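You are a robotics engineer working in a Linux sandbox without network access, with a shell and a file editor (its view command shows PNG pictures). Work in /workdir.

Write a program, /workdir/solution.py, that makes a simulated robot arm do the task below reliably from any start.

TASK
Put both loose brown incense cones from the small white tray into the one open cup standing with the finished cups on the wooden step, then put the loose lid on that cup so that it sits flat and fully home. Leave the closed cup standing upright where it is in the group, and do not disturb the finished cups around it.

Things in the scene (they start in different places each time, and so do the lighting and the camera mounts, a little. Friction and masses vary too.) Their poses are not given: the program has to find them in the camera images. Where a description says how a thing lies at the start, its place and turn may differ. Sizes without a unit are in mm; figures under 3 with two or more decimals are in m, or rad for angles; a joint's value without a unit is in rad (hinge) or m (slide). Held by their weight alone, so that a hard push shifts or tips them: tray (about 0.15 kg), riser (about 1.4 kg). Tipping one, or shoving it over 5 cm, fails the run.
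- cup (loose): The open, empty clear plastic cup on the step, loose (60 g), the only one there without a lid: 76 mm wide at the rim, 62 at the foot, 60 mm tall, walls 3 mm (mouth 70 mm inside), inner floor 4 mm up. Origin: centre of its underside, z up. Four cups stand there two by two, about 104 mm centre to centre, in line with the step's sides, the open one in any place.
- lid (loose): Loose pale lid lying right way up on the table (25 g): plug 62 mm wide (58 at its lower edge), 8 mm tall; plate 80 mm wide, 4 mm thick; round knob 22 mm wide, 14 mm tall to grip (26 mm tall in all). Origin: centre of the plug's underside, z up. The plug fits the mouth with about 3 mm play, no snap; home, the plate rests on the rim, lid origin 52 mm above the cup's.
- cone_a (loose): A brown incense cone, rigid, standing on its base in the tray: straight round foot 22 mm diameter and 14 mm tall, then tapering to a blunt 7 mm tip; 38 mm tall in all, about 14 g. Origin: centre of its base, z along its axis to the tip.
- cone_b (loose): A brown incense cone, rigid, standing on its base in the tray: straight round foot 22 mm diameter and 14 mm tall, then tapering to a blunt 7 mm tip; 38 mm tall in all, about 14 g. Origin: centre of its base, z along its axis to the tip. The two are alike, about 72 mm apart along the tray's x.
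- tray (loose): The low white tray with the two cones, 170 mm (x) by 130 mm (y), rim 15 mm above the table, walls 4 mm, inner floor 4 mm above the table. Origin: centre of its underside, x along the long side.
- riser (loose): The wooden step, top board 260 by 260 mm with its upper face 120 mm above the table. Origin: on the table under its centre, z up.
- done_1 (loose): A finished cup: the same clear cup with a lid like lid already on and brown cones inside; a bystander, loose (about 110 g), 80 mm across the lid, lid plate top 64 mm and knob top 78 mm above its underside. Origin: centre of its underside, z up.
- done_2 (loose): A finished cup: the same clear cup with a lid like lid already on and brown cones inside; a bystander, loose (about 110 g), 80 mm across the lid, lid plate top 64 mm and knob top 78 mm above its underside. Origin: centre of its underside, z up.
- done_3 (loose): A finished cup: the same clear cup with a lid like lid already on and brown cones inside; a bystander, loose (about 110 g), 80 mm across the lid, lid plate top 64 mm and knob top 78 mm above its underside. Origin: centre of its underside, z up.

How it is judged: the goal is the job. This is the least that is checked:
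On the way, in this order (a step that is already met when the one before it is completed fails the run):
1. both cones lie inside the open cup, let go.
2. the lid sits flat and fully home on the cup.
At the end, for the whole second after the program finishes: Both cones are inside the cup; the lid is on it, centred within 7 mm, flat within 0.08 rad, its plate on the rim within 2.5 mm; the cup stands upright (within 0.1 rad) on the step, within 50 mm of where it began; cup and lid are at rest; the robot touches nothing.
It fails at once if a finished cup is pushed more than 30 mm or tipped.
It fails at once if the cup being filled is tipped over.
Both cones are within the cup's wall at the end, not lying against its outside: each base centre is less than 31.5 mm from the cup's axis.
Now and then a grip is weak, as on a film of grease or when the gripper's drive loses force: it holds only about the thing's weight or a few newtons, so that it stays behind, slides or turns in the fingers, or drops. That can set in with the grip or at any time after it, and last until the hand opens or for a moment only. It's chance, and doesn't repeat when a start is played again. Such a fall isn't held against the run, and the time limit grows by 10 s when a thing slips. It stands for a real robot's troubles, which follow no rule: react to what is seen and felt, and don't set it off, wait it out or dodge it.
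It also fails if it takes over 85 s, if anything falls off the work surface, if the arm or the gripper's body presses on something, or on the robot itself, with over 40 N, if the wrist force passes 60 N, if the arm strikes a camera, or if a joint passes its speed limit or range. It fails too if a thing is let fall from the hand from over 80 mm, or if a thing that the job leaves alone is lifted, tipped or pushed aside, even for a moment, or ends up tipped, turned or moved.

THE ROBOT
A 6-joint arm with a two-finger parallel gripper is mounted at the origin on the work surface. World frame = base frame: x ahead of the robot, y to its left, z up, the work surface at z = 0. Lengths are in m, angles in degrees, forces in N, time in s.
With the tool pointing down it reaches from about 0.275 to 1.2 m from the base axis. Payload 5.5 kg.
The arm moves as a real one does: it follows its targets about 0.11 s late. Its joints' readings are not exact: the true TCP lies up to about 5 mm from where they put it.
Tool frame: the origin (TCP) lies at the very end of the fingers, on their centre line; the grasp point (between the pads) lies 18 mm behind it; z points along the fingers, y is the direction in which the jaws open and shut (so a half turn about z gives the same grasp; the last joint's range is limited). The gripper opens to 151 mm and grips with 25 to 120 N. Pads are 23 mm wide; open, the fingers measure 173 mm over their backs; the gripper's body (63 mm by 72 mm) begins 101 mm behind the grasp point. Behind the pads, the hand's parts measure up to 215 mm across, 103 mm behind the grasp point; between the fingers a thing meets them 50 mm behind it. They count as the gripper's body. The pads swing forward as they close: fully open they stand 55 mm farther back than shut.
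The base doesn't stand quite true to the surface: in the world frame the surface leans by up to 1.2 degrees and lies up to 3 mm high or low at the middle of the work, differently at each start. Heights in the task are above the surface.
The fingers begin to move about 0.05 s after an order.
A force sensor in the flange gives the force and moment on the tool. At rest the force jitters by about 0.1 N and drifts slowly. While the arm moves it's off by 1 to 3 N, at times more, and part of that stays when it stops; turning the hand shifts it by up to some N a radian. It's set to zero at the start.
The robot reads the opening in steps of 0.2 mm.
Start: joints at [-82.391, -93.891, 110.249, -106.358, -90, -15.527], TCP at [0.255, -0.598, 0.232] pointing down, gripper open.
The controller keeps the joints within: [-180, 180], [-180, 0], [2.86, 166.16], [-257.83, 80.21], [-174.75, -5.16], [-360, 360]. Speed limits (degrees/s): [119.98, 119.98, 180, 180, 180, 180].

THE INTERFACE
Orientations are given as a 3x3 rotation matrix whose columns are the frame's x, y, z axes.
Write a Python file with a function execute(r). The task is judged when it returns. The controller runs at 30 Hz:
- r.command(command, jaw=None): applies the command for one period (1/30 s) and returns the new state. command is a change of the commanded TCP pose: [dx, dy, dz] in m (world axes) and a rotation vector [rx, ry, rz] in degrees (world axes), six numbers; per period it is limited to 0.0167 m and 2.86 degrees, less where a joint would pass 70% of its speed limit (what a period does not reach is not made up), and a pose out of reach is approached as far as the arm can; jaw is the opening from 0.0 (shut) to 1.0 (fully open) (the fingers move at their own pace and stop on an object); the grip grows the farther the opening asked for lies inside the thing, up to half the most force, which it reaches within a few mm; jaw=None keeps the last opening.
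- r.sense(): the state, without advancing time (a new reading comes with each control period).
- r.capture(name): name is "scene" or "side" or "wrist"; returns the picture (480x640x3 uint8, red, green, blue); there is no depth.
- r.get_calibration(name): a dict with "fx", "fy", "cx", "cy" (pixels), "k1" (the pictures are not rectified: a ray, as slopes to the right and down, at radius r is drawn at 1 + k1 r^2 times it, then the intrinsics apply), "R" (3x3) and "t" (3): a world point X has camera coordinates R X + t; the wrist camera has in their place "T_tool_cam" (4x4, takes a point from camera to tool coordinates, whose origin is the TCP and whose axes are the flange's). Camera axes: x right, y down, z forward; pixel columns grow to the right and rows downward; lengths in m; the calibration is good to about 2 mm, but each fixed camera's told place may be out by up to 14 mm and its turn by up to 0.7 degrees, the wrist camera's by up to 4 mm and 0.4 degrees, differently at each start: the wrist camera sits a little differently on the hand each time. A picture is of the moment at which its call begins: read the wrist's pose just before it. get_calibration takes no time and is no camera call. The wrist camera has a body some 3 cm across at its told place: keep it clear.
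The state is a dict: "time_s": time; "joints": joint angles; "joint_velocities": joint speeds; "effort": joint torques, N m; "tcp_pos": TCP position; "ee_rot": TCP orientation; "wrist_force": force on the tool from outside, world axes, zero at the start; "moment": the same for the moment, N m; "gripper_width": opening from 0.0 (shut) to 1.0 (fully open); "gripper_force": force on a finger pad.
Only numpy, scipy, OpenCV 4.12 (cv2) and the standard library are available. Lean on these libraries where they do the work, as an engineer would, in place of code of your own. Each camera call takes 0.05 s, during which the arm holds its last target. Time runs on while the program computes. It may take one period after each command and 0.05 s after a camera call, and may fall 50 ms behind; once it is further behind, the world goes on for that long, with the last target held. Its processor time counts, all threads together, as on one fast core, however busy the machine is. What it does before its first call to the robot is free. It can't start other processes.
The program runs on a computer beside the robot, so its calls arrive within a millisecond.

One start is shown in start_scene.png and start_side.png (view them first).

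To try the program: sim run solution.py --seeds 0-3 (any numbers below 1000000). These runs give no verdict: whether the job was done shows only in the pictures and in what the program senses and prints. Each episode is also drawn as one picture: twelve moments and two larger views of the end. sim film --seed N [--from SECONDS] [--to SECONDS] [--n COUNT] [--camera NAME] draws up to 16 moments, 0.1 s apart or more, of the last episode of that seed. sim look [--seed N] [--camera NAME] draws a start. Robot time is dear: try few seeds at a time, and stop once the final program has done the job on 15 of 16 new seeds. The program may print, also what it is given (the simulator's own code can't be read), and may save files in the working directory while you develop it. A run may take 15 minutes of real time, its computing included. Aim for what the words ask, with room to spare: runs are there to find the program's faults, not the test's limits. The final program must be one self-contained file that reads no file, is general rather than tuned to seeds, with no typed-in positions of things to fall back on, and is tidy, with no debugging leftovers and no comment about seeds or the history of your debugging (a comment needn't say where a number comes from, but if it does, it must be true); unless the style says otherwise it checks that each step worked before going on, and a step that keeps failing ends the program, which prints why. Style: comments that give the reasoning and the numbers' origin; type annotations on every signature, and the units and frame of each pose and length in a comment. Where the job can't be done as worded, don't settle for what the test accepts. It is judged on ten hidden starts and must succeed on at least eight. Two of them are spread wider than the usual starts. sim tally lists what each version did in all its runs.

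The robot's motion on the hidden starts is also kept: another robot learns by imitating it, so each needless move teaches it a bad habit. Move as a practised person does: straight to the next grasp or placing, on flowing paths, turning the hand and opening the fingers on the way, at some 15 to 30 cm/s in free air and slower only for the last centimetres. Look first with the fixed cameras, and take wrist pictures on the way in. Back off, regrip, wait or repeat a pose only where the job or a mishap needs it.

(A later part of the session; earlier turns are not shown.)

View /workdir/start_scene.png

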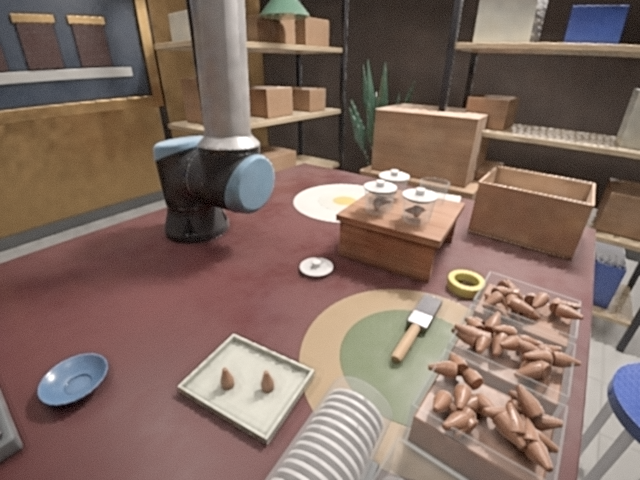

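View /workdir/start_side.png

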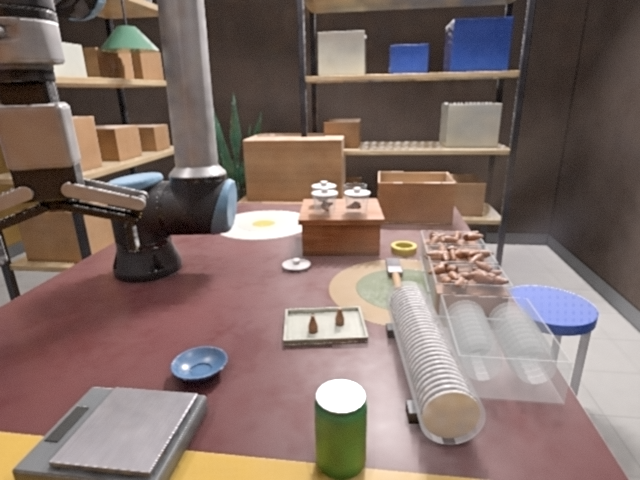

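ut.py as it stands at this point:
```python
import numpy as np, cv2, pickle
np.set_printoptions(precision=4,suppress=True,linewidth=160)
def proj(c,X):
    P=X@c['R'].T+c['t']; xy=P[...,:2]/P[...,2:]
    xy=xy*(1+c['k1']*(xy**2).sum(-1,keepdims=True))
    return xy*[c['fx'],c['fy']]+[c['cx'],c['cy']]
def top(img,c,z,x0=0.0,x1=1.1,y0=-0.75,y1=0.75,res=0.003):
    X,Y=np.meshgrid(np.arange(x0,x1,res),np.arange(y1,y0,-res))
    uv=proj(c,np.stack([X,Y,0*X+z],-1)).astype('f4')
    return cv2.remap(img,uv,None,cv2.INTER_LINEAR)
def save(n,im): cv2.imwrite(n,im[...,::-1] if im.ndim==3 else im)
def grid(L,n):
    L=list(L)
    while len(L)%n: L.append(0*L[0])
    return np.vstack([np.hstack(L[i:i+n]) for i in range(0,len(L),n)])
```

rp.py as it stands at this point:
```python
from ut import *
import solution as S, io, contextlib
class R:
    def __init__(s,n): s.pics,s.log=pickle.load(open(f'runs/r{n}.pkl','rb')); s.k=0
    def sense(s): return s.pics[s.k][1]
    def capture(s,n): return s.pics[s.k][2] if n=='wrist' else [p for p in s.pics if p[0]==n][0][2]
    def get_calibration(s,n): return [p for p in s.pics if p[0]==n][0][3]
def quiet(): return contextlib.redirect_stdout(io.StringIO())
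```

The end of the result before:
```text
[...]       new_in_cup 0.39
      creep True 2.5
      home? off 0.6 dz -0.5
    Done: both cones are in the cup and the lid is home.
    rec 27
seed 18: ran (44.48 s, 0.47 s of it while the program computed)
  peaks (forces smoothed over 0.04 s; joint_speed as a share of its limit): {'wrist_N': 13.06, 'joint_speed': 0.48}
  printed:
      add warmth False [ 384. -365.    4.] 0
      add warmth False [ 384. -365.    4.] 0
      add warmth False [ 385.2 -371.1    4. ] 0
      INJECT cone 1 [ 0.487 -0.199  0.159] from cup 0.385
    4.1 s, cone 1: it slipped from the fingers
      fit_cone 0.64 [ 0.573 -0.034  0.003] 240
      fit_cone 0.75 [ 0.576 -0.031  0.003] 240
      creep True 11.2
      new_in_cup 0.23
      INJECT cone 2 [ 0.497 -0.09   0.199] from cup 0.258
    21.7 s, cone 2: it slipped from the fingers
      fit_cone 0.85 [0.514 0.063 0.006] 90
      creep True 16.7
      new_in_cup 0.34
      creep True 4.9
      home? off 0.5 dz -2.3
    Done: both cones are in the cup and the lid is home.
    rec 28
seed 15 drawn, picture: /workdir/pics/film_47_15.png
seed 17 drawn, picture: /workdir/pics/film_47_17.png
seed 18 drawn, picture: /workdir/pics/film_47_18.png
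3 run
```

```bash
cd /workdir; sim film --seed 18 --from 23 --to 38 --n 16 --camera side; cp pics/$(ls -t pics | head -1) f.png; python3 - <<'E'
from ut import *
L=[]
for n in (27,28,29):
    pics,log=pickle.load(open(f'runs/r{n}.pkl','rb'))
    print(n,'max lean',max(np.degrees(np.arccos(np.clip(-s['ee_rot'][2,2],-1,1))) for c,j,s in log).round(1),'end',np.degrees(np.arccos(np.clip(-log[-1][2]['ee_rot'][2,2],-1,1))).round(2))
    for k in (-7,-6,-2,-1):
        _,s,im,c=pics[k]; im=im.copy(); cv2.putText(im,f"r{n} {k} t={s['time_s']:.1f} w={s['gripper_width']*151:.1f}",(5,20),0,.6,(255,255,0),2); L.append(im[:400])
save('m.png',cv2.resize(grid(L,4),None,fx=.78,fy=.78,interpolation=cv2.INTER_AREA))
E
```

View /workdir/f.png

View /workdir/m.png

```text
picture: /workdir/pics/part_1_18.png
27 max lean 30.0 end 0.06
28 max lean 30.0 end 0.06
29 max lean 0.1 end 0.06
```

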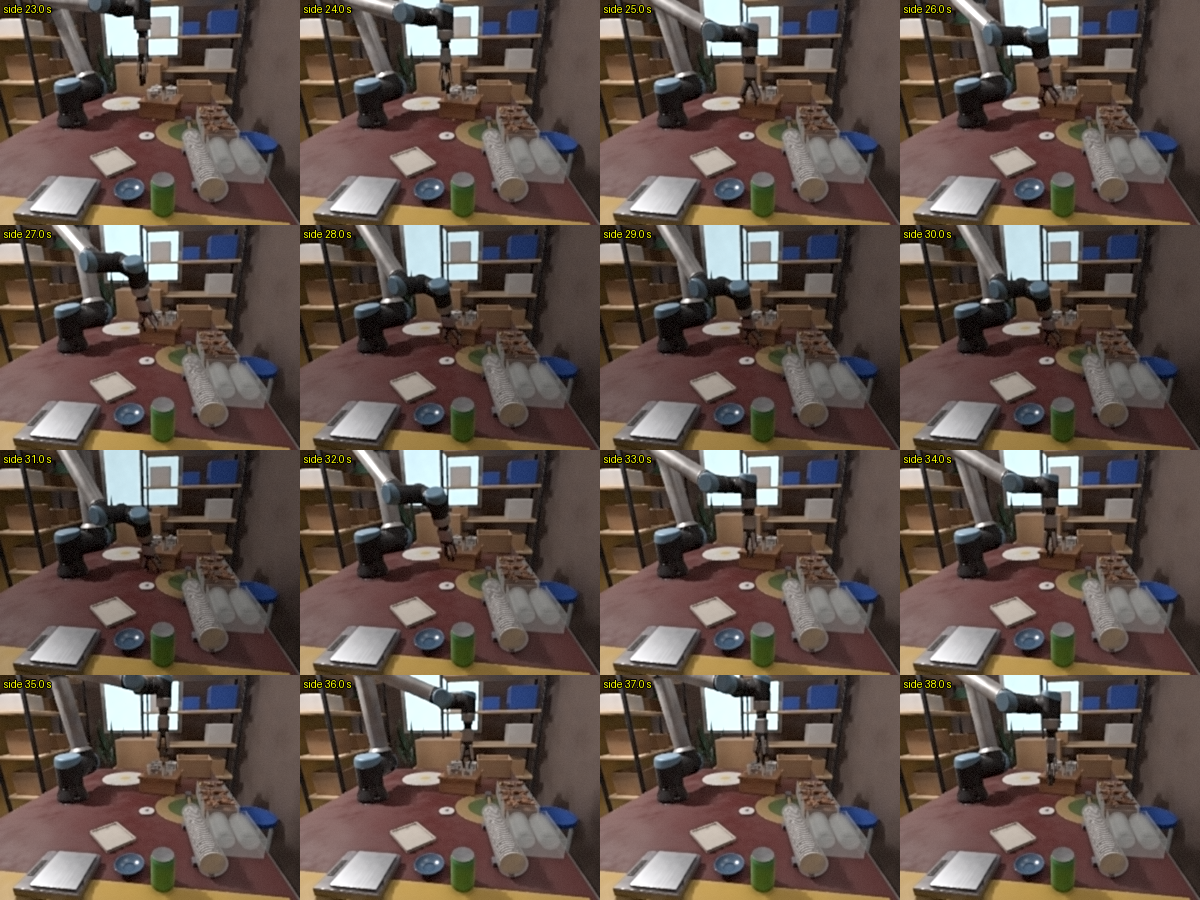

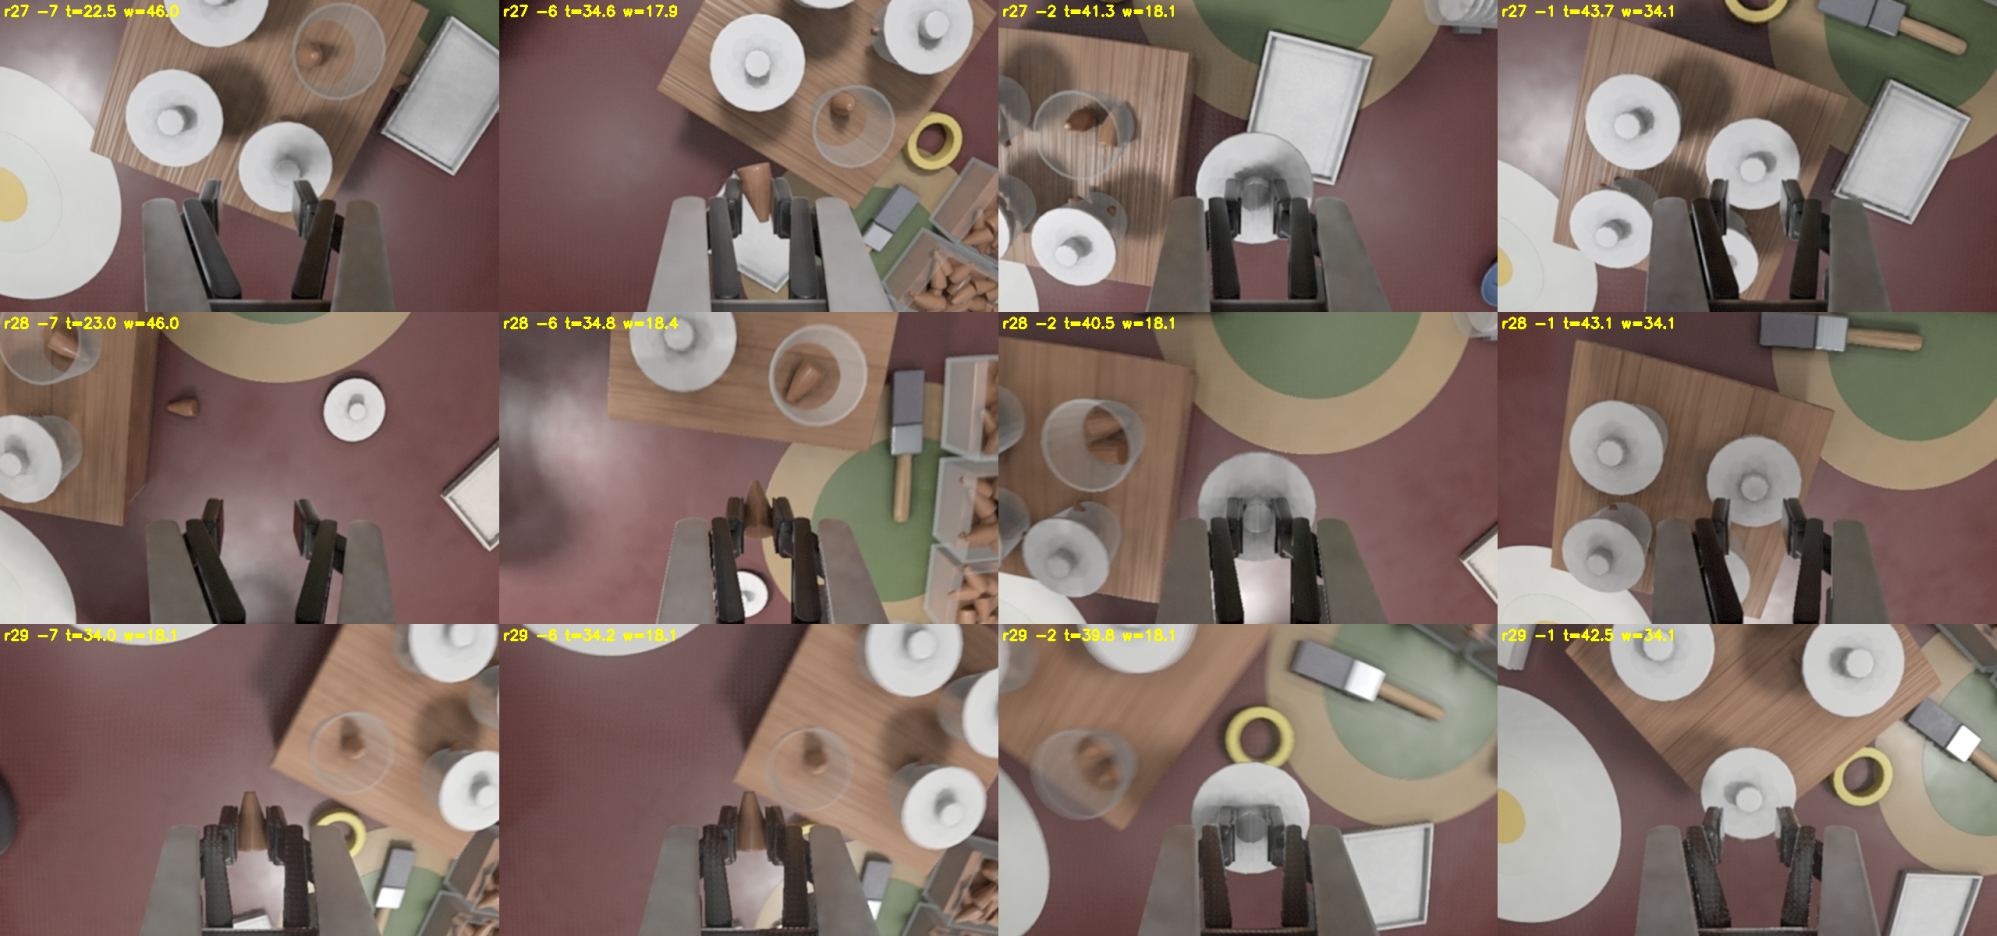

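```bash
cd /workdir; python3 - <<'E'
from rp import *
r=R(29)
print([(round(s['time_s'],2),round(s['tcp_pos'][2]*1e3,1),round(s['gripper_width']*151,1),round(s['gripper_force'])) for c,j,s in r.log if 3.0<s['time_s']<3.7])
for n in range(11,30):
    r=R(n); j=S.Job(r); sc=[];f=[]
    for r.k,p in enumerate(r.pics):
        if r.k>5 and p[0]=='wrist' and p[1]['tcp_pos'][2]>.21 and p[1]['gripper_width']*151<22.5:
            v=j.arm.wrist_view(.024); pl=S.Plan(v,j.cup.place,.18,.0015); pk=pl.peaks(S.rim_score(pl),2,.03); sc.append(round(pk[0][0],2)); f.append(pk[1][0]); j.see_cup(v)
    fz=np.array([s['wrist_force'][2] for _,_,s in r.log]); C=np.array([c[2] for c,_,_ in r.log])
    pr=np.array([fz[i]-np.median(fz[max(0,i-23):i+1]) for i in range(len(fz))])
    print(n,sc,'false %.2f'%max(f,default=0),'free press %.1f'%pr[C<-.002].max())
E
```

```bash
cd /workdir; awk 'length>120{print FILENAME": "FNR": "length}' solution.py; wc -l solution.py; sed -n '/^class Job/,$p' solution.py | head -330
```

```bash
cd /workdir; sed -n '/    # ---- after a mishap/,$p' solution.py
```

```text
[(3.03, np.float64(7.8), 39.6, 0), (3.07, np.float64(7.3), 34.3, 0), (3.1, np.float64(7.1), 29.0, 0), (3.13, np.float64(7.1), 23.7, 0), (3.17, np.float64(7.1), 19.0, 27), (3.2, np.float64(7.4), 18.1, 35), (3.23, np.float64(7.4), 18.1, 36), (3.27, np.float64(7.4), 18.1, 36), (3.3, np.float64(7.5), 18.1, 35), (3.33, np.float64(7.8), 17.9, 35), (3.37, np.float64(8.5), 17.9, 35), (3.4, np.float64(10.0), 19.7, 18), (3.43, np.float64(12.4), 20.8, 7), (3.47, np.float64(15.8), 21.5, 2), (3.5, np.float64(20.2), 21.7, 0), (3.53, np.float64(25.5), 21.2, 0), (3.57, np.float64(31.8), 17.9, 0), (3.6, np.float64(39.0), 17.0, 0), (3.63, np.float64(45.9), 18.6, 0), (3.67, np.float64(50.8), 23.5, 0)]
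11 [0.77, 0.79, 0.78, 0.74] false 0.17 free press 2.6
12 [0.66, 0.71, 0.67, 0.61] false 0.18 free press 2.8
13 [0.39, 0.62, 0.45, 0.15, 0.25] false 0.20 free press 2.0
14 [0.29, 0.23, 0.21, 0.58, 0.73, 0.76, 0.76, 0.76] false 0.15 free press 2.7
15 [] false 0.00 free press 2.3
16 [] false 0.00 free press 1.6
17 [0.61, 0.2] false 0.19 free press 2.0
18 [0.12, 0.13, 0.16, 0.15, 0.6, 0.47, 0.24] false 0.19 free press 2.3
19 [0.62, 0.69, 0.69] false 0.22 free press 2.6
20 [0.73, 0.7, 0.7, 0.64] false 0.20 free press 2.6
21 [0.52, 0.61, 0.39] false 0.16 free press 3.0
22 [0.73, 0.4, 0.41, 0.27] false 0.14 free press 2.7
23 [0.51, 0.47] false 0.18 free press 2.8
24 [0.49, 0.29, 0.49, 0.36, 0.33] false 0.14 free press 2.3
25 [0.57, 0.49] false 0.20 free press 3.3
26 [0.71, 0.72, 0.73, 0.66] false 0.19 free press 2.7
27 [0.77, 0.6, 0.61] false 0.18 free press 3.2
28 [0.68, 0.45, 0.72] false 0.18 free press 2.7
29 [0.43, 0.51, 0.48, 0.42] false 0.18 free press 2.4
```

```text
1282 solution.py
class Job:
    """What is known of the scene, and the steps of the task."""

    def __init__(self, robot: Any) -> None:
        self.arm = arm = Arm(robot)
        self.scene, side = arm.fixed_view("scene"), arm.fixed_view("side")
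        self.tray, self.tray_yaw, cones = survey_tray(self.scene)
        cones.sort(key=lambda place: apart(place, arm.tcp))
        self.cones = [Thing(f"cone {n}", Track(place, memory=4), 0.024) for n, place in enumerate(cones, start=1)]
        score, lid = survey_lid(self.scene)
        if score < 0.5:
            raise Failure("the scene camera shows no loose lid")
        self.lid = Thing("lid", Track(lid, softness=CRISP), LID_RADIUS + 0.005)
        cup, self.corner = survey_cups(self.scene, side)  # corner: from the group's middle to the open cup
        self.cup = Track(cup)
        self.step_seen: tuple[float, Array, float] | None = None  # score, centre, yaw; only after a mishap
        self.table = 0.0  # z of the table under the tray, m
        self.free = heading(self.facing(self.tray))  # unit vector from the cup's axis towards room for a cone
        self.tidy = True  # any cone in the cup was stood to one side on purpose
        self.held: Thing | None = None
        self.unconfirmed: Thing | None = None  # a cone let go in the cup but not yet seen there

    def run(self) -> None:
        """Takes the next step with the first unfinished thing, until the lid is seen to be home."""
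        while not self.lid.done:
            thing = next(thing for thing in (*self.cones, self.lid) if not thing.done)
            if thing is self.lid:
                recover, pick, put = self.recover_lid, self.pick_lid, self.seat_lid
            else:
                recover, pick, put = self.recover_cone, self.pick_cone, self.deliver_cone
            try:
                (put if self.held else pick if thing.lost_at is None else recover)(thing)
            except Mishap as mishap:
                print(f"{self.arm.state['time_s']:.1f} s, {mishap}")
                mishap.thing.mishaps += 1
                if mishap.thing.mishaps >= TRIES:
                    raise Failure(f"{TRIES} tries went wrong, the last with {mishap}") from mishap

    # ---- the lie of the land

    def step_pose(self) -> tuple[Array, float]:
        """Centre of the step's top face, and its yaw. Judged from the cups, it may be 25 mm out."""
        if self.step_seen:
            return self.step_seen[1:]
        return self.cup.place - self.corner - CUP_HEIGHT * UP, bearing(self.corner) + np.pi / 4

    def off_step(self, points: Array) -> Array:
        """How far (m) points lie outside the step's square, horizontally; negative inside."""
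        centre, yaw = self.step_pose()
        local = (points - centre) @ turn(yaw)
        return np.maximum(np.abs(local[..., 0]), np.abs(local[..., 1])) - STEP_SIZE / 2

    def finished_cups(self) -> list[Array]:
        """Their rim centres."""
        return [self.cup.place - self.corner + turn(k * np.pi / 2) @ self.corner for k in (1, 2, 3)]

    def facing(self, source: Array) -> float:
        """The yaw for bringing something from `source` to the cup.

        With the camera 70 degrees to the right of the way, the cup stays clear of the hand in the
        picture, and the hand points roughly away from the base as it does when picking.
        """
        return bearing(self.cup.place - source) - np.radians(70)

    def reachable(self, points: Array) -> Array:
        """Whether the hand can go to the points while staying well away from the scene camera."""
        radius = apart(points, np.zeros(2))
        return (radius > 0.29) & (radius < 1.0) & (apart(points, self.scene.pos) > 0.2)

    def route(self, goal: Array, above: float = 0.1, hang: float = 0.0) -> Array:
        """A flowing path: up, across (over the cups where they are in the way), and down from `above` m.

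        `hang` is how far the held thing reaches below the TCP.
        """
        start = self.arm.target[:3]
        safe = self.cup.place[2] + CARRY_GAP + hang
        line = np.linspace(start, goal, 60)
        over = np.flatnonzero(self.off_step(line) < 0.06)  # 60 mm: the half width of the hand
        leaves_step, ends_on_step = 0 in over, len(line) - 1 in over
        vias = []  # (corner, how early the path may begin to round it)
        if apart(start, goal) > 0.02:
            if leaves_step and start[2] < safe:
                vias.append((at_height(start, safe), 0.045))
            elif start[2] < self.table + 0.07:
                vias.append((at_height(start, self.table + 0.08), 0.06))
            if len(over) and not leaves_step and (goal[2] < safe or start[2] < safe):
                vias.append((at_height(line[over[0]], safe), 0.09))
            if len(over) and not ends_on_step and goal[2] < safe:
                vias.append((at_height(line[over[-1]], safe), 0.09))
            if ends_on_step and goal[2] < safe:
                vias.append((at_height(goal, safe), 0.045))
            elif above:
                vias.append((goal + above * UP, 0.07))
        elif start[2] > goal[2] + 0.03:
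            vias.append((at_height(goal, (2 * start[2] + goal[2]) / 3), 0.02))
        return rounded([start, *(corner for corner, _ in vias), goal], [cut for _, cut in vias])

    def hover(self, point: Array, yaw: float, hang: float = 0.0) -> None:
        """Goes to a point in free air and lets the lagging arm settle there."""
        self.arm.travel(self.route(point, 0.0, hang), yaw, watch=self.feel_grip)
        self.arm.wait(0.2)

    # ---- looking

    def acquire_cones(self, view: View, cones: list[Thing]) -> None:
        """Moves the surveyed places of cones onto the warm spots on neutral ground that a picture shows."""
        first = cones[0].track.place
        plan = Plan(view, first + 0.012 * UP, 0.15, 0.002)
        warm = warmth(plan.rgb) * plan.seen
        spots = plan.mean(warm, 0.009) - 2 * plan.mean(np.abs(warm), 0.028)  # about 0.2 on a cone
        if not any(cone.track.marks for cone in cones):
            # The survey's error, under 55 mm, is common to the tray and both cones: seek the pair.
            # Should only one be in view, the smaller shift decides which it is.
            loose = cv2.dilate(np.maximum(spots, 0), plan.disc(0.01))
            pair = plan.mean(sum(plan.shifted(loose, cone.track.place - first) for cone in cones), 0.01)
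            distance = apart(plan.points, first)
            score, place = plan.best((pair - 0.3 * distance) * (distance < 0.055))
            if score > 0.06:
                shift = (place - first) * (1, 1, 0)
                self.tray = self.tray + shift
                for cone in cones:
                    cone.track.place = cone.track.place + shift
        for cone in cones:
            score, place = plan.best(spots * (apart(plan.points, cone.track.place) < 0.025))
            if score > 0.06 and not cone.track.marks:
                cone.track.place = at_height(place, cone.track.place[2])

    def see_cones(self, wanted: Thing) -> bool:
        """Refines the places of the cones that still stand where they began.

        True if `wanted` was seen, and not for the first time: its height takes two pictures.
        """
        view = self.arm.wrist_view()
        cones = [cone for cone in self.cones if not (cone.done or cone.strayed)]
        if not all(cone.track.marks for cone in cones):
            self.acquire_cones(view, cones)
        seen = [cone for cone in cones if cone.track.add(
            view, warmth, view.silhouette(STANDING_CONE, cone.track.place), cone.track.place, 8, 0.6)]
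        if seen:
            self.table = seen[0].track.place[2] - TRAY_FLOOR
        return wanted in seen and len(wanted.track.marks) > 1

    def see_lid(self, view: View, reach: float) -> bool:
        """Refines the lid's place, sought up to `reach` m from where it is thought to be."""
        track = self.lid.track
        plan = Plan(view, track.place, reach + 0.05, 0.002)
        score, place = plan.best(lid_score(plan) * (apart(plan.points, track.place) < reach))
        return score > 0.3 and track.add(view, paleness, view.silhouette(LID_BODY, place), place, 6, 0.4)

    def see_cup(self, view: View) -> bool:
        """Refines the open cup's place. The first time, the search covers the neighbouring places too."""
        first, guess = not self.cup.marks, self.cup.place
        plan = Plan(view, guess, 0.18, 0.0015) if first else Plan(view, guess, 0.075, 0.001)
        score, place = plan.best(rim_score(plan))
        if score < 0.22 or not self.cup.add(view, paleness, np.concatenate([RIM_OUTSIDE, RIM_INSIDE]), place, 2.5, 0.3):
            return False
        if first and apart(place, guess) > 0.08:
            # Too far for a calibration error: the survey took another corner for the bare one.
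            self.corner = min((turn(k * np.pi / 2) @ self.corner for k in range(4)),
                              key=lambda corner: apart(place - corner, guess - self.corner))
        return True

    def see_step(self, view: View) -> None:
        """Measures the step's top, keeping the best fit so far. It is sought about the cups, once they are seen."""
        if not (self.cup.marks or self.see_cup(view)) or self.off_step(view.pos) > -0.02:
            return  # from beside the step, the foot of its side would pass for the edge of its top
        middle = self.cup.place - self.corner - CUP_HEIGHT * UP
        plan = Plan(view, middle, 0.22, 0.002)
        creases, shift = plan.creases(0.03), apart(plan.points, middle)
        for yaw in bearing(self.corner) + np.radians(np.arange(33, 58, 1.5)):
            fit = plan.match(creases, rectangle((STEP_SIZE, STEP_SIZE), yaw), doubled=True)
            score, centre = plan.best((fit - 0.5 * shift) * (shift < 0.04))
            if score > (self.step_seen[0] if self.step_seen else 0.2):  # one whole side gives 0.25
                self.step_seen = score, centre, yaw

    def cup_floor(self, view: View) -> tuple[Plan, Array]:
        """Map of the cup at the height of a cone's foot, and the cells inside the wall."""
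        floor = self.cup.place - (CUP_HEIGHT - 0.012) * UP
        plan = Plan(view, floor, 0.04, 0.001)
        return plan, apart(plan.points, floor) < 0.027

    def shows_floor(self, view: View) -> bool:
        """Whether the hand leaves enough of the cup's floor in sight for a cone on it to show."""
        plan, inside = self.cup_floor(view)
        return bool(plan.seen[inside].mean() > 0.85)

    def new_in_cup(self, old: View, new: View) -> Array | None:
        """The world point on the cup's floor where something has appeared between two pictures, if any.

        The cones are the colour of the wood below them, but their shading changes the log of the red
        channel by 0.2 or more; from a like viewpoint an unchanged floor differs by far less.
        """
        (before, inside), (after, _) = self.cup_floor(old), self.cup_floor(new)
        seen = before.seen & after.seen
        change = cv2.GaussianBlur(np.log((after.rgb[..., 0] + 10) / (before.rgb[..., 0] + 10)), (0, 0), 1.2)
        change = np.abs(change - np.median(change[seen])) * (seen & inside)
        score, place = after.best(after.mean(change, 0.012))
        return place if score > 0.11 else None

    # ---- steps shared by the cones and the lid

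    def lose(self, thing: Thing, near: Array, why: str) -> Mishap:
        """Notes that a thing has to be searched for about the point `near`."""
        self.held, thing.lost_at, thing.done = None, near.copy(), False
        return Mishap(thing, why)

    def feel_grip(self) -> None:
        """Breaks off a carry as soon as the fingers are empty."""
        if self.held and self.arm.empty:
            raise self.lose(self.held, self.arm.tcp, "it slipped from the fingers")

    def leave_cup(self) -> None:
        """On the way out: opens the fingers for the next grasp and checks that the cone is in the cup.

        The cone was felt until it was let go inside the mouth, and that has to do if the hand hides the floor.
        """
        self.arm.opening = OPEN
        cone, self.unconfirmed = self.unconfirmed, None
        view = self.arm.wrist_view()
        if cone.before and self.shows_floor(view) and self.new_in_cup(cone.before[0], view) is None:
            raise self.lose(cone, self.cup.place, "it does not show in the cup")

    def approach(self, aim: Callable[[], Array], yaw: float, see: Callable[[], bool], looks: Sequence[float],
                 last: float, hang: float = 0.0, enough: float = 0.0) -> bool:
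        """Moves to `aim()` (TCP, world), calling `see` to refine it when `looks` m of path are left.

        Looking ends early once a picture corrects the aim by less than `enough` m. The hand does not
        go down on what it has not seen. Returns False if it met something before the end.
        """
        thing = self.held or next(thing for thing in (*self.cones, self.lid) if not thing.done)
        corrections: list[float] = []

        def look(left: float) -> Array | None:
            if corrections and corrections[-1] < enough:
                return None
            old = aim()
            if see():
                corrections.append(float(np.linalg.norm(aim() - old)))
            # By the last look there is room to bend the path by a fifth of what is left of it.
            if left == looks[-1] and (not corrections or apart(aim(), old) > left / 5):
                if self.held:
                    raise Mishap(thing, "the open cup was not clearly seen")
                raise self.lose(thing, aim(), "it is not where it was expected")
            return aim()

        path = self.route(aim(), hang=hang)
        events: list[Event] = [(left, lambda left=left: look(left)) for left in looks]
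        if self.unconfirmed:
            # 0.18 m out the hand is about where it pictured the cup on the way in.
            events.append((max(arc_length(path)[-1] - 0.18, looks[0] + 0.001), self.leave_cup))
        return self.arm.travel(path, yaw, last, events, self.feel_grip)

    def grip(self, thing: Thing) -> None:
        """Closes the fingers and checks that they stopped on something about 22 mm wide."""
        self.arm.set_jaws(SQUEEZE)
        if self.arm.empty or self.arm.width > 0.03:
            raise self.lose(thing, self.arm.tcp, "the fingers did not close on it")
        self.held, thing.before = thing, None

    def carry_to_cup(self, aim: Callable[[], Array], yaw: float, looks: Sequence[float], last: float,
                     hang: float) -> bool:
        """Brings the held thing to `aim()`, refining the cup's place; False if it met something early."""
        thing = self.held

        def see() -> bool:
            view = self.arm.wrist_view(thing.load)
            seen = self.see_cup(view)
            if seen and self.shows_floor(view):
                thing.before = view, np.append(self.arm.tcp, bearing(self.arm.state["ee_rot"][:, 0]))
            return seen

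        # After a mishap the hand may be too near, or so turned that it and its load would hide the cup.
        # It then comes in from the nearer of the two sides that give the camera a clear view.
        way = (self.cup.place - self.arm.tcp) @ turn(yaw)
        if apart(way, np.zeros(2)) < 0.15 or not np.radians(30) < abs(bearing(way)) < np.radians(100):
            sides = [self.cup.place + turn(yaw) @ (-0.04, y, 0.1) for y in (-0.12, 0.12)]
            self.hover(min(sides, key=lambda side: apart(side, self.arm.tcp) + (not self.reachable(side))), yaw, hang)
        return self.approach(aim, yaw, see, looks, last, hang, enough=0.003)

    # ---- cones

    def pick_cone(self, cone: Thing) -> None:
        """Grips a cone, off-centre towards the side of the cup on which it is to stand."""
        cone.side = 1 if self.free @ heading(self.facing(self.tray)) > 0 else -1
        if cone.strayed:
            self.pick_stray_cone(cone)
            return
        yaw = bearing(cone.track.place)  # the hand turns with the base and the wrist stays still

        def aim() -> Array:
            return cone.track.place + CONE_GRIP * UP - cone.side * PAD_OFFSET * heading(yaw)

        # The height needs the parallax of pictures well apart; the second cone shares the first one's.
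        looks = (0.11, 0.045) if cone.track.marks else (0.19, 0.11, 0.045)
        if not self.approach(aim, yaw, lambda: self.see_cones(cone), looks, last=0.04):
            raise self.lose(cone, aim(), "the fingers met something on the way down")
        self.grip(cone)

    def deliver_cone(self, cone: Thing) -> None:
        """Lowers the held cone into the free side of the cup and lets it go."""
        standing = cone.axis is None
        if standing:
            yaw = bearing(cone.side * self.free)
            offset, depth = HAND_OFFSET, DEEP if self.tidy else SHALLOW
        else:
            # A lying cone goes crosswise, which puts a finger on the outside and leaves less room.
            yaw = half_turn_nearest(bearing(self.free) + np.pi / 2, self.arm.target[3])
            # Held end to end, it makes the fingers too wide for the mouth.
            offset, depth = (0.004, SHALLOW) if self.arm.width < LET_GO else (0.0, -0.003)

        def aim() -> Array:
            return self.cup.place - depth * UP + offset * self.free

        looks = (0.135, 0.1, 0.07) if self.cup.marks else (0.2, 0.135, 0.1, 0.07)
        arrived = self.carry_to_cup(aim, yaw, looks, last=0.04, hang=0.006)
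        if not arrived and self.arm.tcp[2] > self.cup.place[2] - 0.005:  # deeper, it met the other cone
            self.arm.rise(0.05)
            raise Mishap(cone, "it met the cup's rim")
        self.arm.wait(0.1)  # the arm's lag
        self.feel_grip()
        self.arm.set_jaws(LET_GO if self.arm.width < LET_GO else OPEN)
        self.held, self.unconfirmed, cone.done = None, cone, True
        self.free, self.tidy = -self.free, standing

    # ---- lid

    def pick_lid(self, lid: Thing) -> None:
        """Grips the lid by its knob."""
        yaw = bearing(lid.track.place)
        if lid.strayed:
```

```text
    # ---- after a mishap

    def free_fingers(self) -> None:
        """Opens the fingers and lets a dropped thing come to rest."""
        if self.arm.target[2] < self.cup.place[2] + 0.02 and self.off_step(self.arm.tcp) < 0:
            self.arm.rise(self.cup.place[2] + 0.03 - self.arm.target[2])  # opened in the cup, they would lift it
        self.arm.set_jaws(OPEN)
        self.arm.wait(0.2)

    def look_down(self, place: Array) -> View | None:
        """A wrist picture of a place from above the cups' height, if the arm can get there."""
        # The clear part of the picture lies about 60 mm to the camera's side of the TCP.
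        point = at_height(place, self.cup.place[2] + CARRY_GAP + 0.01) - 0.06 * heading(bearing(place))
        if not self.reachable(point):
            return None
        self.hover(point, bearing(place))
        view = self.arm.wrist_view()
        self.see_step(view)
        return view

    def lookouts(self, thing: Thing, hint: Callable[[], Array | None]) -> Iterator[View]:
        """Wrist pictures of ever less likely places: where it was lost, the hint, then round the step."""
        lost = thing.lost_at
        if lost[2] < self.table + 0.1 and self.off_step(lost) > 0.06:  # it cannot have gone far
            self.hover(at_height(lost, self.table + 0.11), self.arm.target[3])
            yield self.arm.wrist_view()

        def places() -> Iterator[Array | None]:
            yield lost
            yield hint()
            middle = self.cup.place - self.corner
            yield middle
            yield from (middle + 0.21 * heading(bearing(lost - middle) + k * np.pi / 3) for k in range(6))

        for place in places():
            if place is not None and (view := self.look_down(place)):
                yield view

    def mind_step(self, place: Array) -> None:
        """Takes a look at the step if a thing has to be fetched from near it and it is still unmeasured."""
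        if not self.step_seen and place[2] < self.cup.place[2] and self.off_step(place) < 0.13:
            self.look_down(self.step_pose()[0])

    def recover_cone(self, cone: Thing) -> None:
        """Finds a lost cone: in the cup, on the table or in the tray, or on the step."""
        self.free_fingers()
        if cone.before and apart(cone.lost_at, self.cup.place) < 0.15:
            pose = cone.before[1]
            self.hover(pose[:3], pose[3])
            place = self.new_in_cup(cone.before[0], self.arm.wrist_view())
            if place is not None:
                cone.lost_at, cone.done = None, True
                self.free, self.tidy = heading(bearing(self.cup.place - place)), False
                return
        for view in self.lookouts(cone, self.new_brown_spot):
            if self.spot_cone(cone, view):
                self.mind_step(cone.track.place)
                cone.lost_at, cone.strayed = None, True
                return
        if apart(cone.lost_at, self.cup.place) > 0.025:
            raise Failure(f"{cone.name} is lost and cannot be found")
        print(f"{cone.name} left the hand over the cup's mouth and is nowhere outside, so it is in the cup.")
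        cone.lost_at, cone.done, self.tidy = None, True, False

    def new_brown_spot(self) -> Array | None:
        """Where the scene camera shows brown on the table that it did not show at the start."""
        old, new = (table_plan(view, 0.011, 0.003) for view in (self.scene, self.arm.fixed_view("scene")))
        changed = np.abs(np.log((new.rgb + 10) / (old.rgb + 10))).max(axis=2) > 0.15
        fresh = changed & new.brown() & (self.off_step(self.scene.slide(new.points, STEP_HEIGHT / 2)) > 0.02)
        score, place = new.best(new.mean(fresh, 0.011) - 2 * new.mean(fresh, 0.04))  # a spot, not a shadow
        return place if score > 0.2 else None

    def spot_cone(self, cone: Thing, view: View) -> bool:
        """Seeks a stray cone anywhere in a picture, first at table height, then on the step."""
        step = self.cup.place[2] - CUP_HEIGHT
        for ground in (self.table + TRAY_FLOOR / 2, step):
            below = at_height(view.pos, ground)
            plan = Plan(view, below + 0.011 * UP, 0.55 * (view.pos[2] - ground), 0.002)
            allowed = self.reachable(plan.points)
            for other in self.cones:
                if other is not cone and not other.done:
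                    allowed &= apart(plan.points, other.track.place) > 0.018
            # Wood is brown too, so the step's edges and the cones in the cups must be left out.
            clutter = np.zeros(allowed.shape)
            if ground == step:
                allowed &= self.off_step(plan.points) < -0.015
                for cup in (self.cup.place, *self.finished_cups()):
                    allowed &= (apart(plan.points, cup) > 0.04) & (apart(view.slide(plan.points, cup[2]), cup) > 0.045)
            else:
                in_sight = self.off_step(view.slide(plan.points, step))
                allowed &= (self.off_step(plan.points) > -0.01) & (in_sight > 0)
                clear = allowed & (self.off_step(plan.points) > 0.005) & (in_sight > 0.005)
                # Broad brown that runs on 30 to 45 mm out, past a cone's end, is a handle or the stock in the bins.
                broad = cv2.morphologyEx((plan.brown() & clear).astype(np.uint8), cv2.MORPH_OPEN, plan.disc(0.006))
                clutter = (45**2 * plan.mean(broad, 0.045) - 30**2 * plan.mean(broad, 0.030)) / (45**2 - 30**2)
            rough = np.max([scores for scores, _ in cone_poses(view, plan, below, 12)], axis=0) - 2 * clutter
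            fits = [(0.0, below, None)]
            for score, peak in plan.peaks(rough * allowed, 3, 0.02):
                if score > 0.25:  # the coarse map gives a lying cone only about 0.4
                    score, place, axis = fit_cone(view, at_height(peak, ground))
                    fits.append((score - 2 * clutter[apart(plan.points, peak) < 0.001].mean(), place, axis))
            score, place, axis = max(fits, key=lambda fit: fit[0])
            if score > 0.6:  # about 0.8 for a cone on the table, 0.65 on wood, under 0.6 for wood alone
                cone.track, cone.axis = Track(place), axis
                return True
        return False

    def clear_yaw(self, thing: Thing, place: Array, offset: float) -> tuple[float, float]:
        """The yaw that keeps the open hand clearest of its surroundings at a stray thing, and the gap left (m).

        `place` is at the fingertips' level and `offset` m along tool x from the TCP.
        """
        centre, step_yaw = self.step_pose()
        tray = rectangle(TRAY_SIZE, self.tray_yaw)[:, 0] + at_height(self.tray, self.table + TRAY_RIM)
        tall = [rectangle((STEP_SIZE, STEP_SIZE), step_yaw)[:, 0] + centre, circle(CUP_RADII[0]) + self.cup.place]
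        tall += [circle(LID_RADIUS) + cup + LID_PLATE * UP for cup in self.finished_cups()]
        tall += [circle(LID_RADIUS if other is self.lid else 0.011) + other.track.place + 0.014 * UP
                 for other in (*self.cones, self.lid) if other is not thing and not other.done]

        def clearance(yaw: float, tops: Array) -> float:
            x, y, z = np.abs((tops - place) @ turn(yaw) + (offset, 0, 0)).T
            return min(np.min(np.maximum(x - half_x, y - half_y)[(tops[:, 2] > place[2]) & (z > low)], initial=0.01)
                       for low, half_x, half_y in HAND_BOXES)

        now, tall = self.arm.target[3], np.vstack(tall)
        if thing.axis is None:
            best, yaws = now, bearing(place) + np.radians(np.arange(-90, 91, 10))
        else:  # the jaws must close across a lying cone, and turn it into line from 20 degrees off
            best = half_turn_nearest(thing.axis, bearing(place))
            yaws = best + np.radians([-20, -10, 0, 10, 20])
        yaw = max(yaws, key=lambda yaw: 3 * clearance(yaw, tall) + clearance(yaw, tray) - 0.008 * abs(yaw - best))
        return float(yaw), clearance(yaw, tall)

    def pick_stray_cone(self, cone: Thing) -> None:
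        """Grips a cone that stands or lies anywhere, finding the ground under it by touch."""
        arm, ground = self.arm, cone.track.place[2]

        def grasp() -> tuple[Array, float, float]:
            offset = cone.side * PAD_OFFSET if cone.axis is None else 0.0
            yaw, gap = self.clear_yaw(cone, cone.track.place, offset)
            return cone.track.place - offset * heading(yaw), yaw, gap

        point, yaw, gap = grasp()
        if gap < 0.005 and ground < self.table + TRAY_RIM and self.off_step(point) < 0.065:
            self.pick_cone_by_step(cone)
            return
        if gap < -NUDGE:
            raise Failure(f"{cone.name} lies where the hand cannot get at it without disturbing something")
        if apart(arm.tcp, point) > 0.02 or arm.tcp[2] > point[2] + 0.12:  # seen only from afar so far
            self.hover(point + 0.085 * UP, yaw)
            score, place, axis = fit_cone(arm.wrist_view(), cone.track.place)
            if score < 0.45:
                raise self.lose(cone, point, "it is not where it was expected")
            cone.track, cone.axis = Track(place), axis
            point, yaw, _ = grasp()
        if arm.travel(self.route(point + (GROUND_DOUBT - TIP_SETBACK) * UP), yaw, last=GROUND_SPEED):
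            arm.creep_down(2 * GROUND_DOUBT, GROUND_SPEED)
        early = arm.tcp[2] + TIP_SETBACK - ground
        if early > TRAY_RIM + 0.003:
            raise self.lose(cone, point, "the fingers met something on the way down")
        # A finger that landed on the tray's rim can still take the cone's upper half from there.
        on_rim = early > 0.007 and apart(point, self.tray) < 0.13
        arm.rise(TIP_SETBACK + (0.0 if on_rim else CONE_GRIP if cone.axis is None else 0.003))
        self.grip(cone)

    def pick_cone_by_step(self, cone: Thing) -> None:
        """Grips a cone at the foot of the step, with the jaws along its side and the hand leaning away.

        At 30 degrees the gripper's body clears the step's top by 25 mm. The cone is taken however
        it lies, end to end if need be, so the jaws open wider than it is long.
        """
        arm, place = self.arm, cone.track.place
        centre, step_yaw = self.step_pose()
        out = max((heading(step_yaw + k * np.pi / 2) for k in range(4)), key=lambda side: side @ (place - centre))
        if not self.reachable(place + 0.2 * out):  # where the wrist will be
            raise Failure(f"{cone.name} lies behind the step, out of the arm's reach")
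        lean, yaw = np.radians(30) * np.cross(UP, out), half_turn_nearest(bearing(out), bearing(place))
        middle = place if cone.axis is None else place + 0.004 * heading(cone.axis)
        point = middle + (GROUND_DOUBT + 0.002) * UP
        retreat = point + 0.12 * Rotation.from_rotvec(lean).apply(UP)
        arm.opening = 0.058
        self.hover(retreat, yaw)
        arm.lean(lean)
        if arm.travel(np.array([retreat, point]), yaw, last=GROUND_SPEED):
            arm.creep_down(2 * GROUND_DOUBT, GROUND_SPEED)
        arm.rise(0.006)  # from this opening the tips swing 5 mm forward as they close
        arm.set_jaws(SQUEEZE)
        arm.travel(np.array([arm.target[:3], retreat]), yaw)
        arm.lean(-lean)
        if arm.empty:
            raise self.lose(cone, place, "the fingers did not close on it")
        self.held, cone.before, cone.axis = cone, None, yaw  # held askew, it is placed like a lying one

    def recover_lid(self, lid: Thing) -> None:
        """Finds the lost lid: on the cup, on the other lids, on the step or on the table."""
        self.free_fingers()
        rim, tall = self.cup.place[2], LID_PLUG + LID_PLATE
        levels = (rim + LID_PLATE, rim + LID_PLATE + tall, rim - CUP_HEIGHT + tall, self.table + tall)

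        def hint() -> Array | None:
            score, place = survey_lid(self.arm.fixed_view("scene"))
            return place if score > 0.5 else None

        for view in self.lookouts(lid, hint):
            fits = []
            for z in levels:
                plan = Plan(view, at_height(view.pos, z), 0.6 * abs(view.pos[2] - z), 0.002)
                allowed = self.reachable(plan.points) & ((self.off_step(plan.points) < 0.02) == (z > levels[-1]))
                for cup in self.finished_cups():  # their lids look just the same
                    allowed &= apart(view.slide(plan.points, levels[0]), cup) > 0.03
                fits.append(plan.best(lid_score(plan) * allowed))
            score, place = max(fits, key=lambda fit: fit[0])
            lid.track = Track(place, softness=CRISP)
            if score > 0.5 and self.see_lid(view, 0.02):
                lid.lost_at, lid.strayed, lid.done = None, True, self.lid_is_home()
                return
        raise Failure("the lid is lost and cannot be found lying right way up")


def execute(r: Any) -> None:
    """Does the job, or prints why it stopped."""
    try:
        Job(r).run()
        print("Done: both cones are in the cup and the lid is home.")
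    except Failure as failure:
        print(f"Stopped: {failure}.")
```

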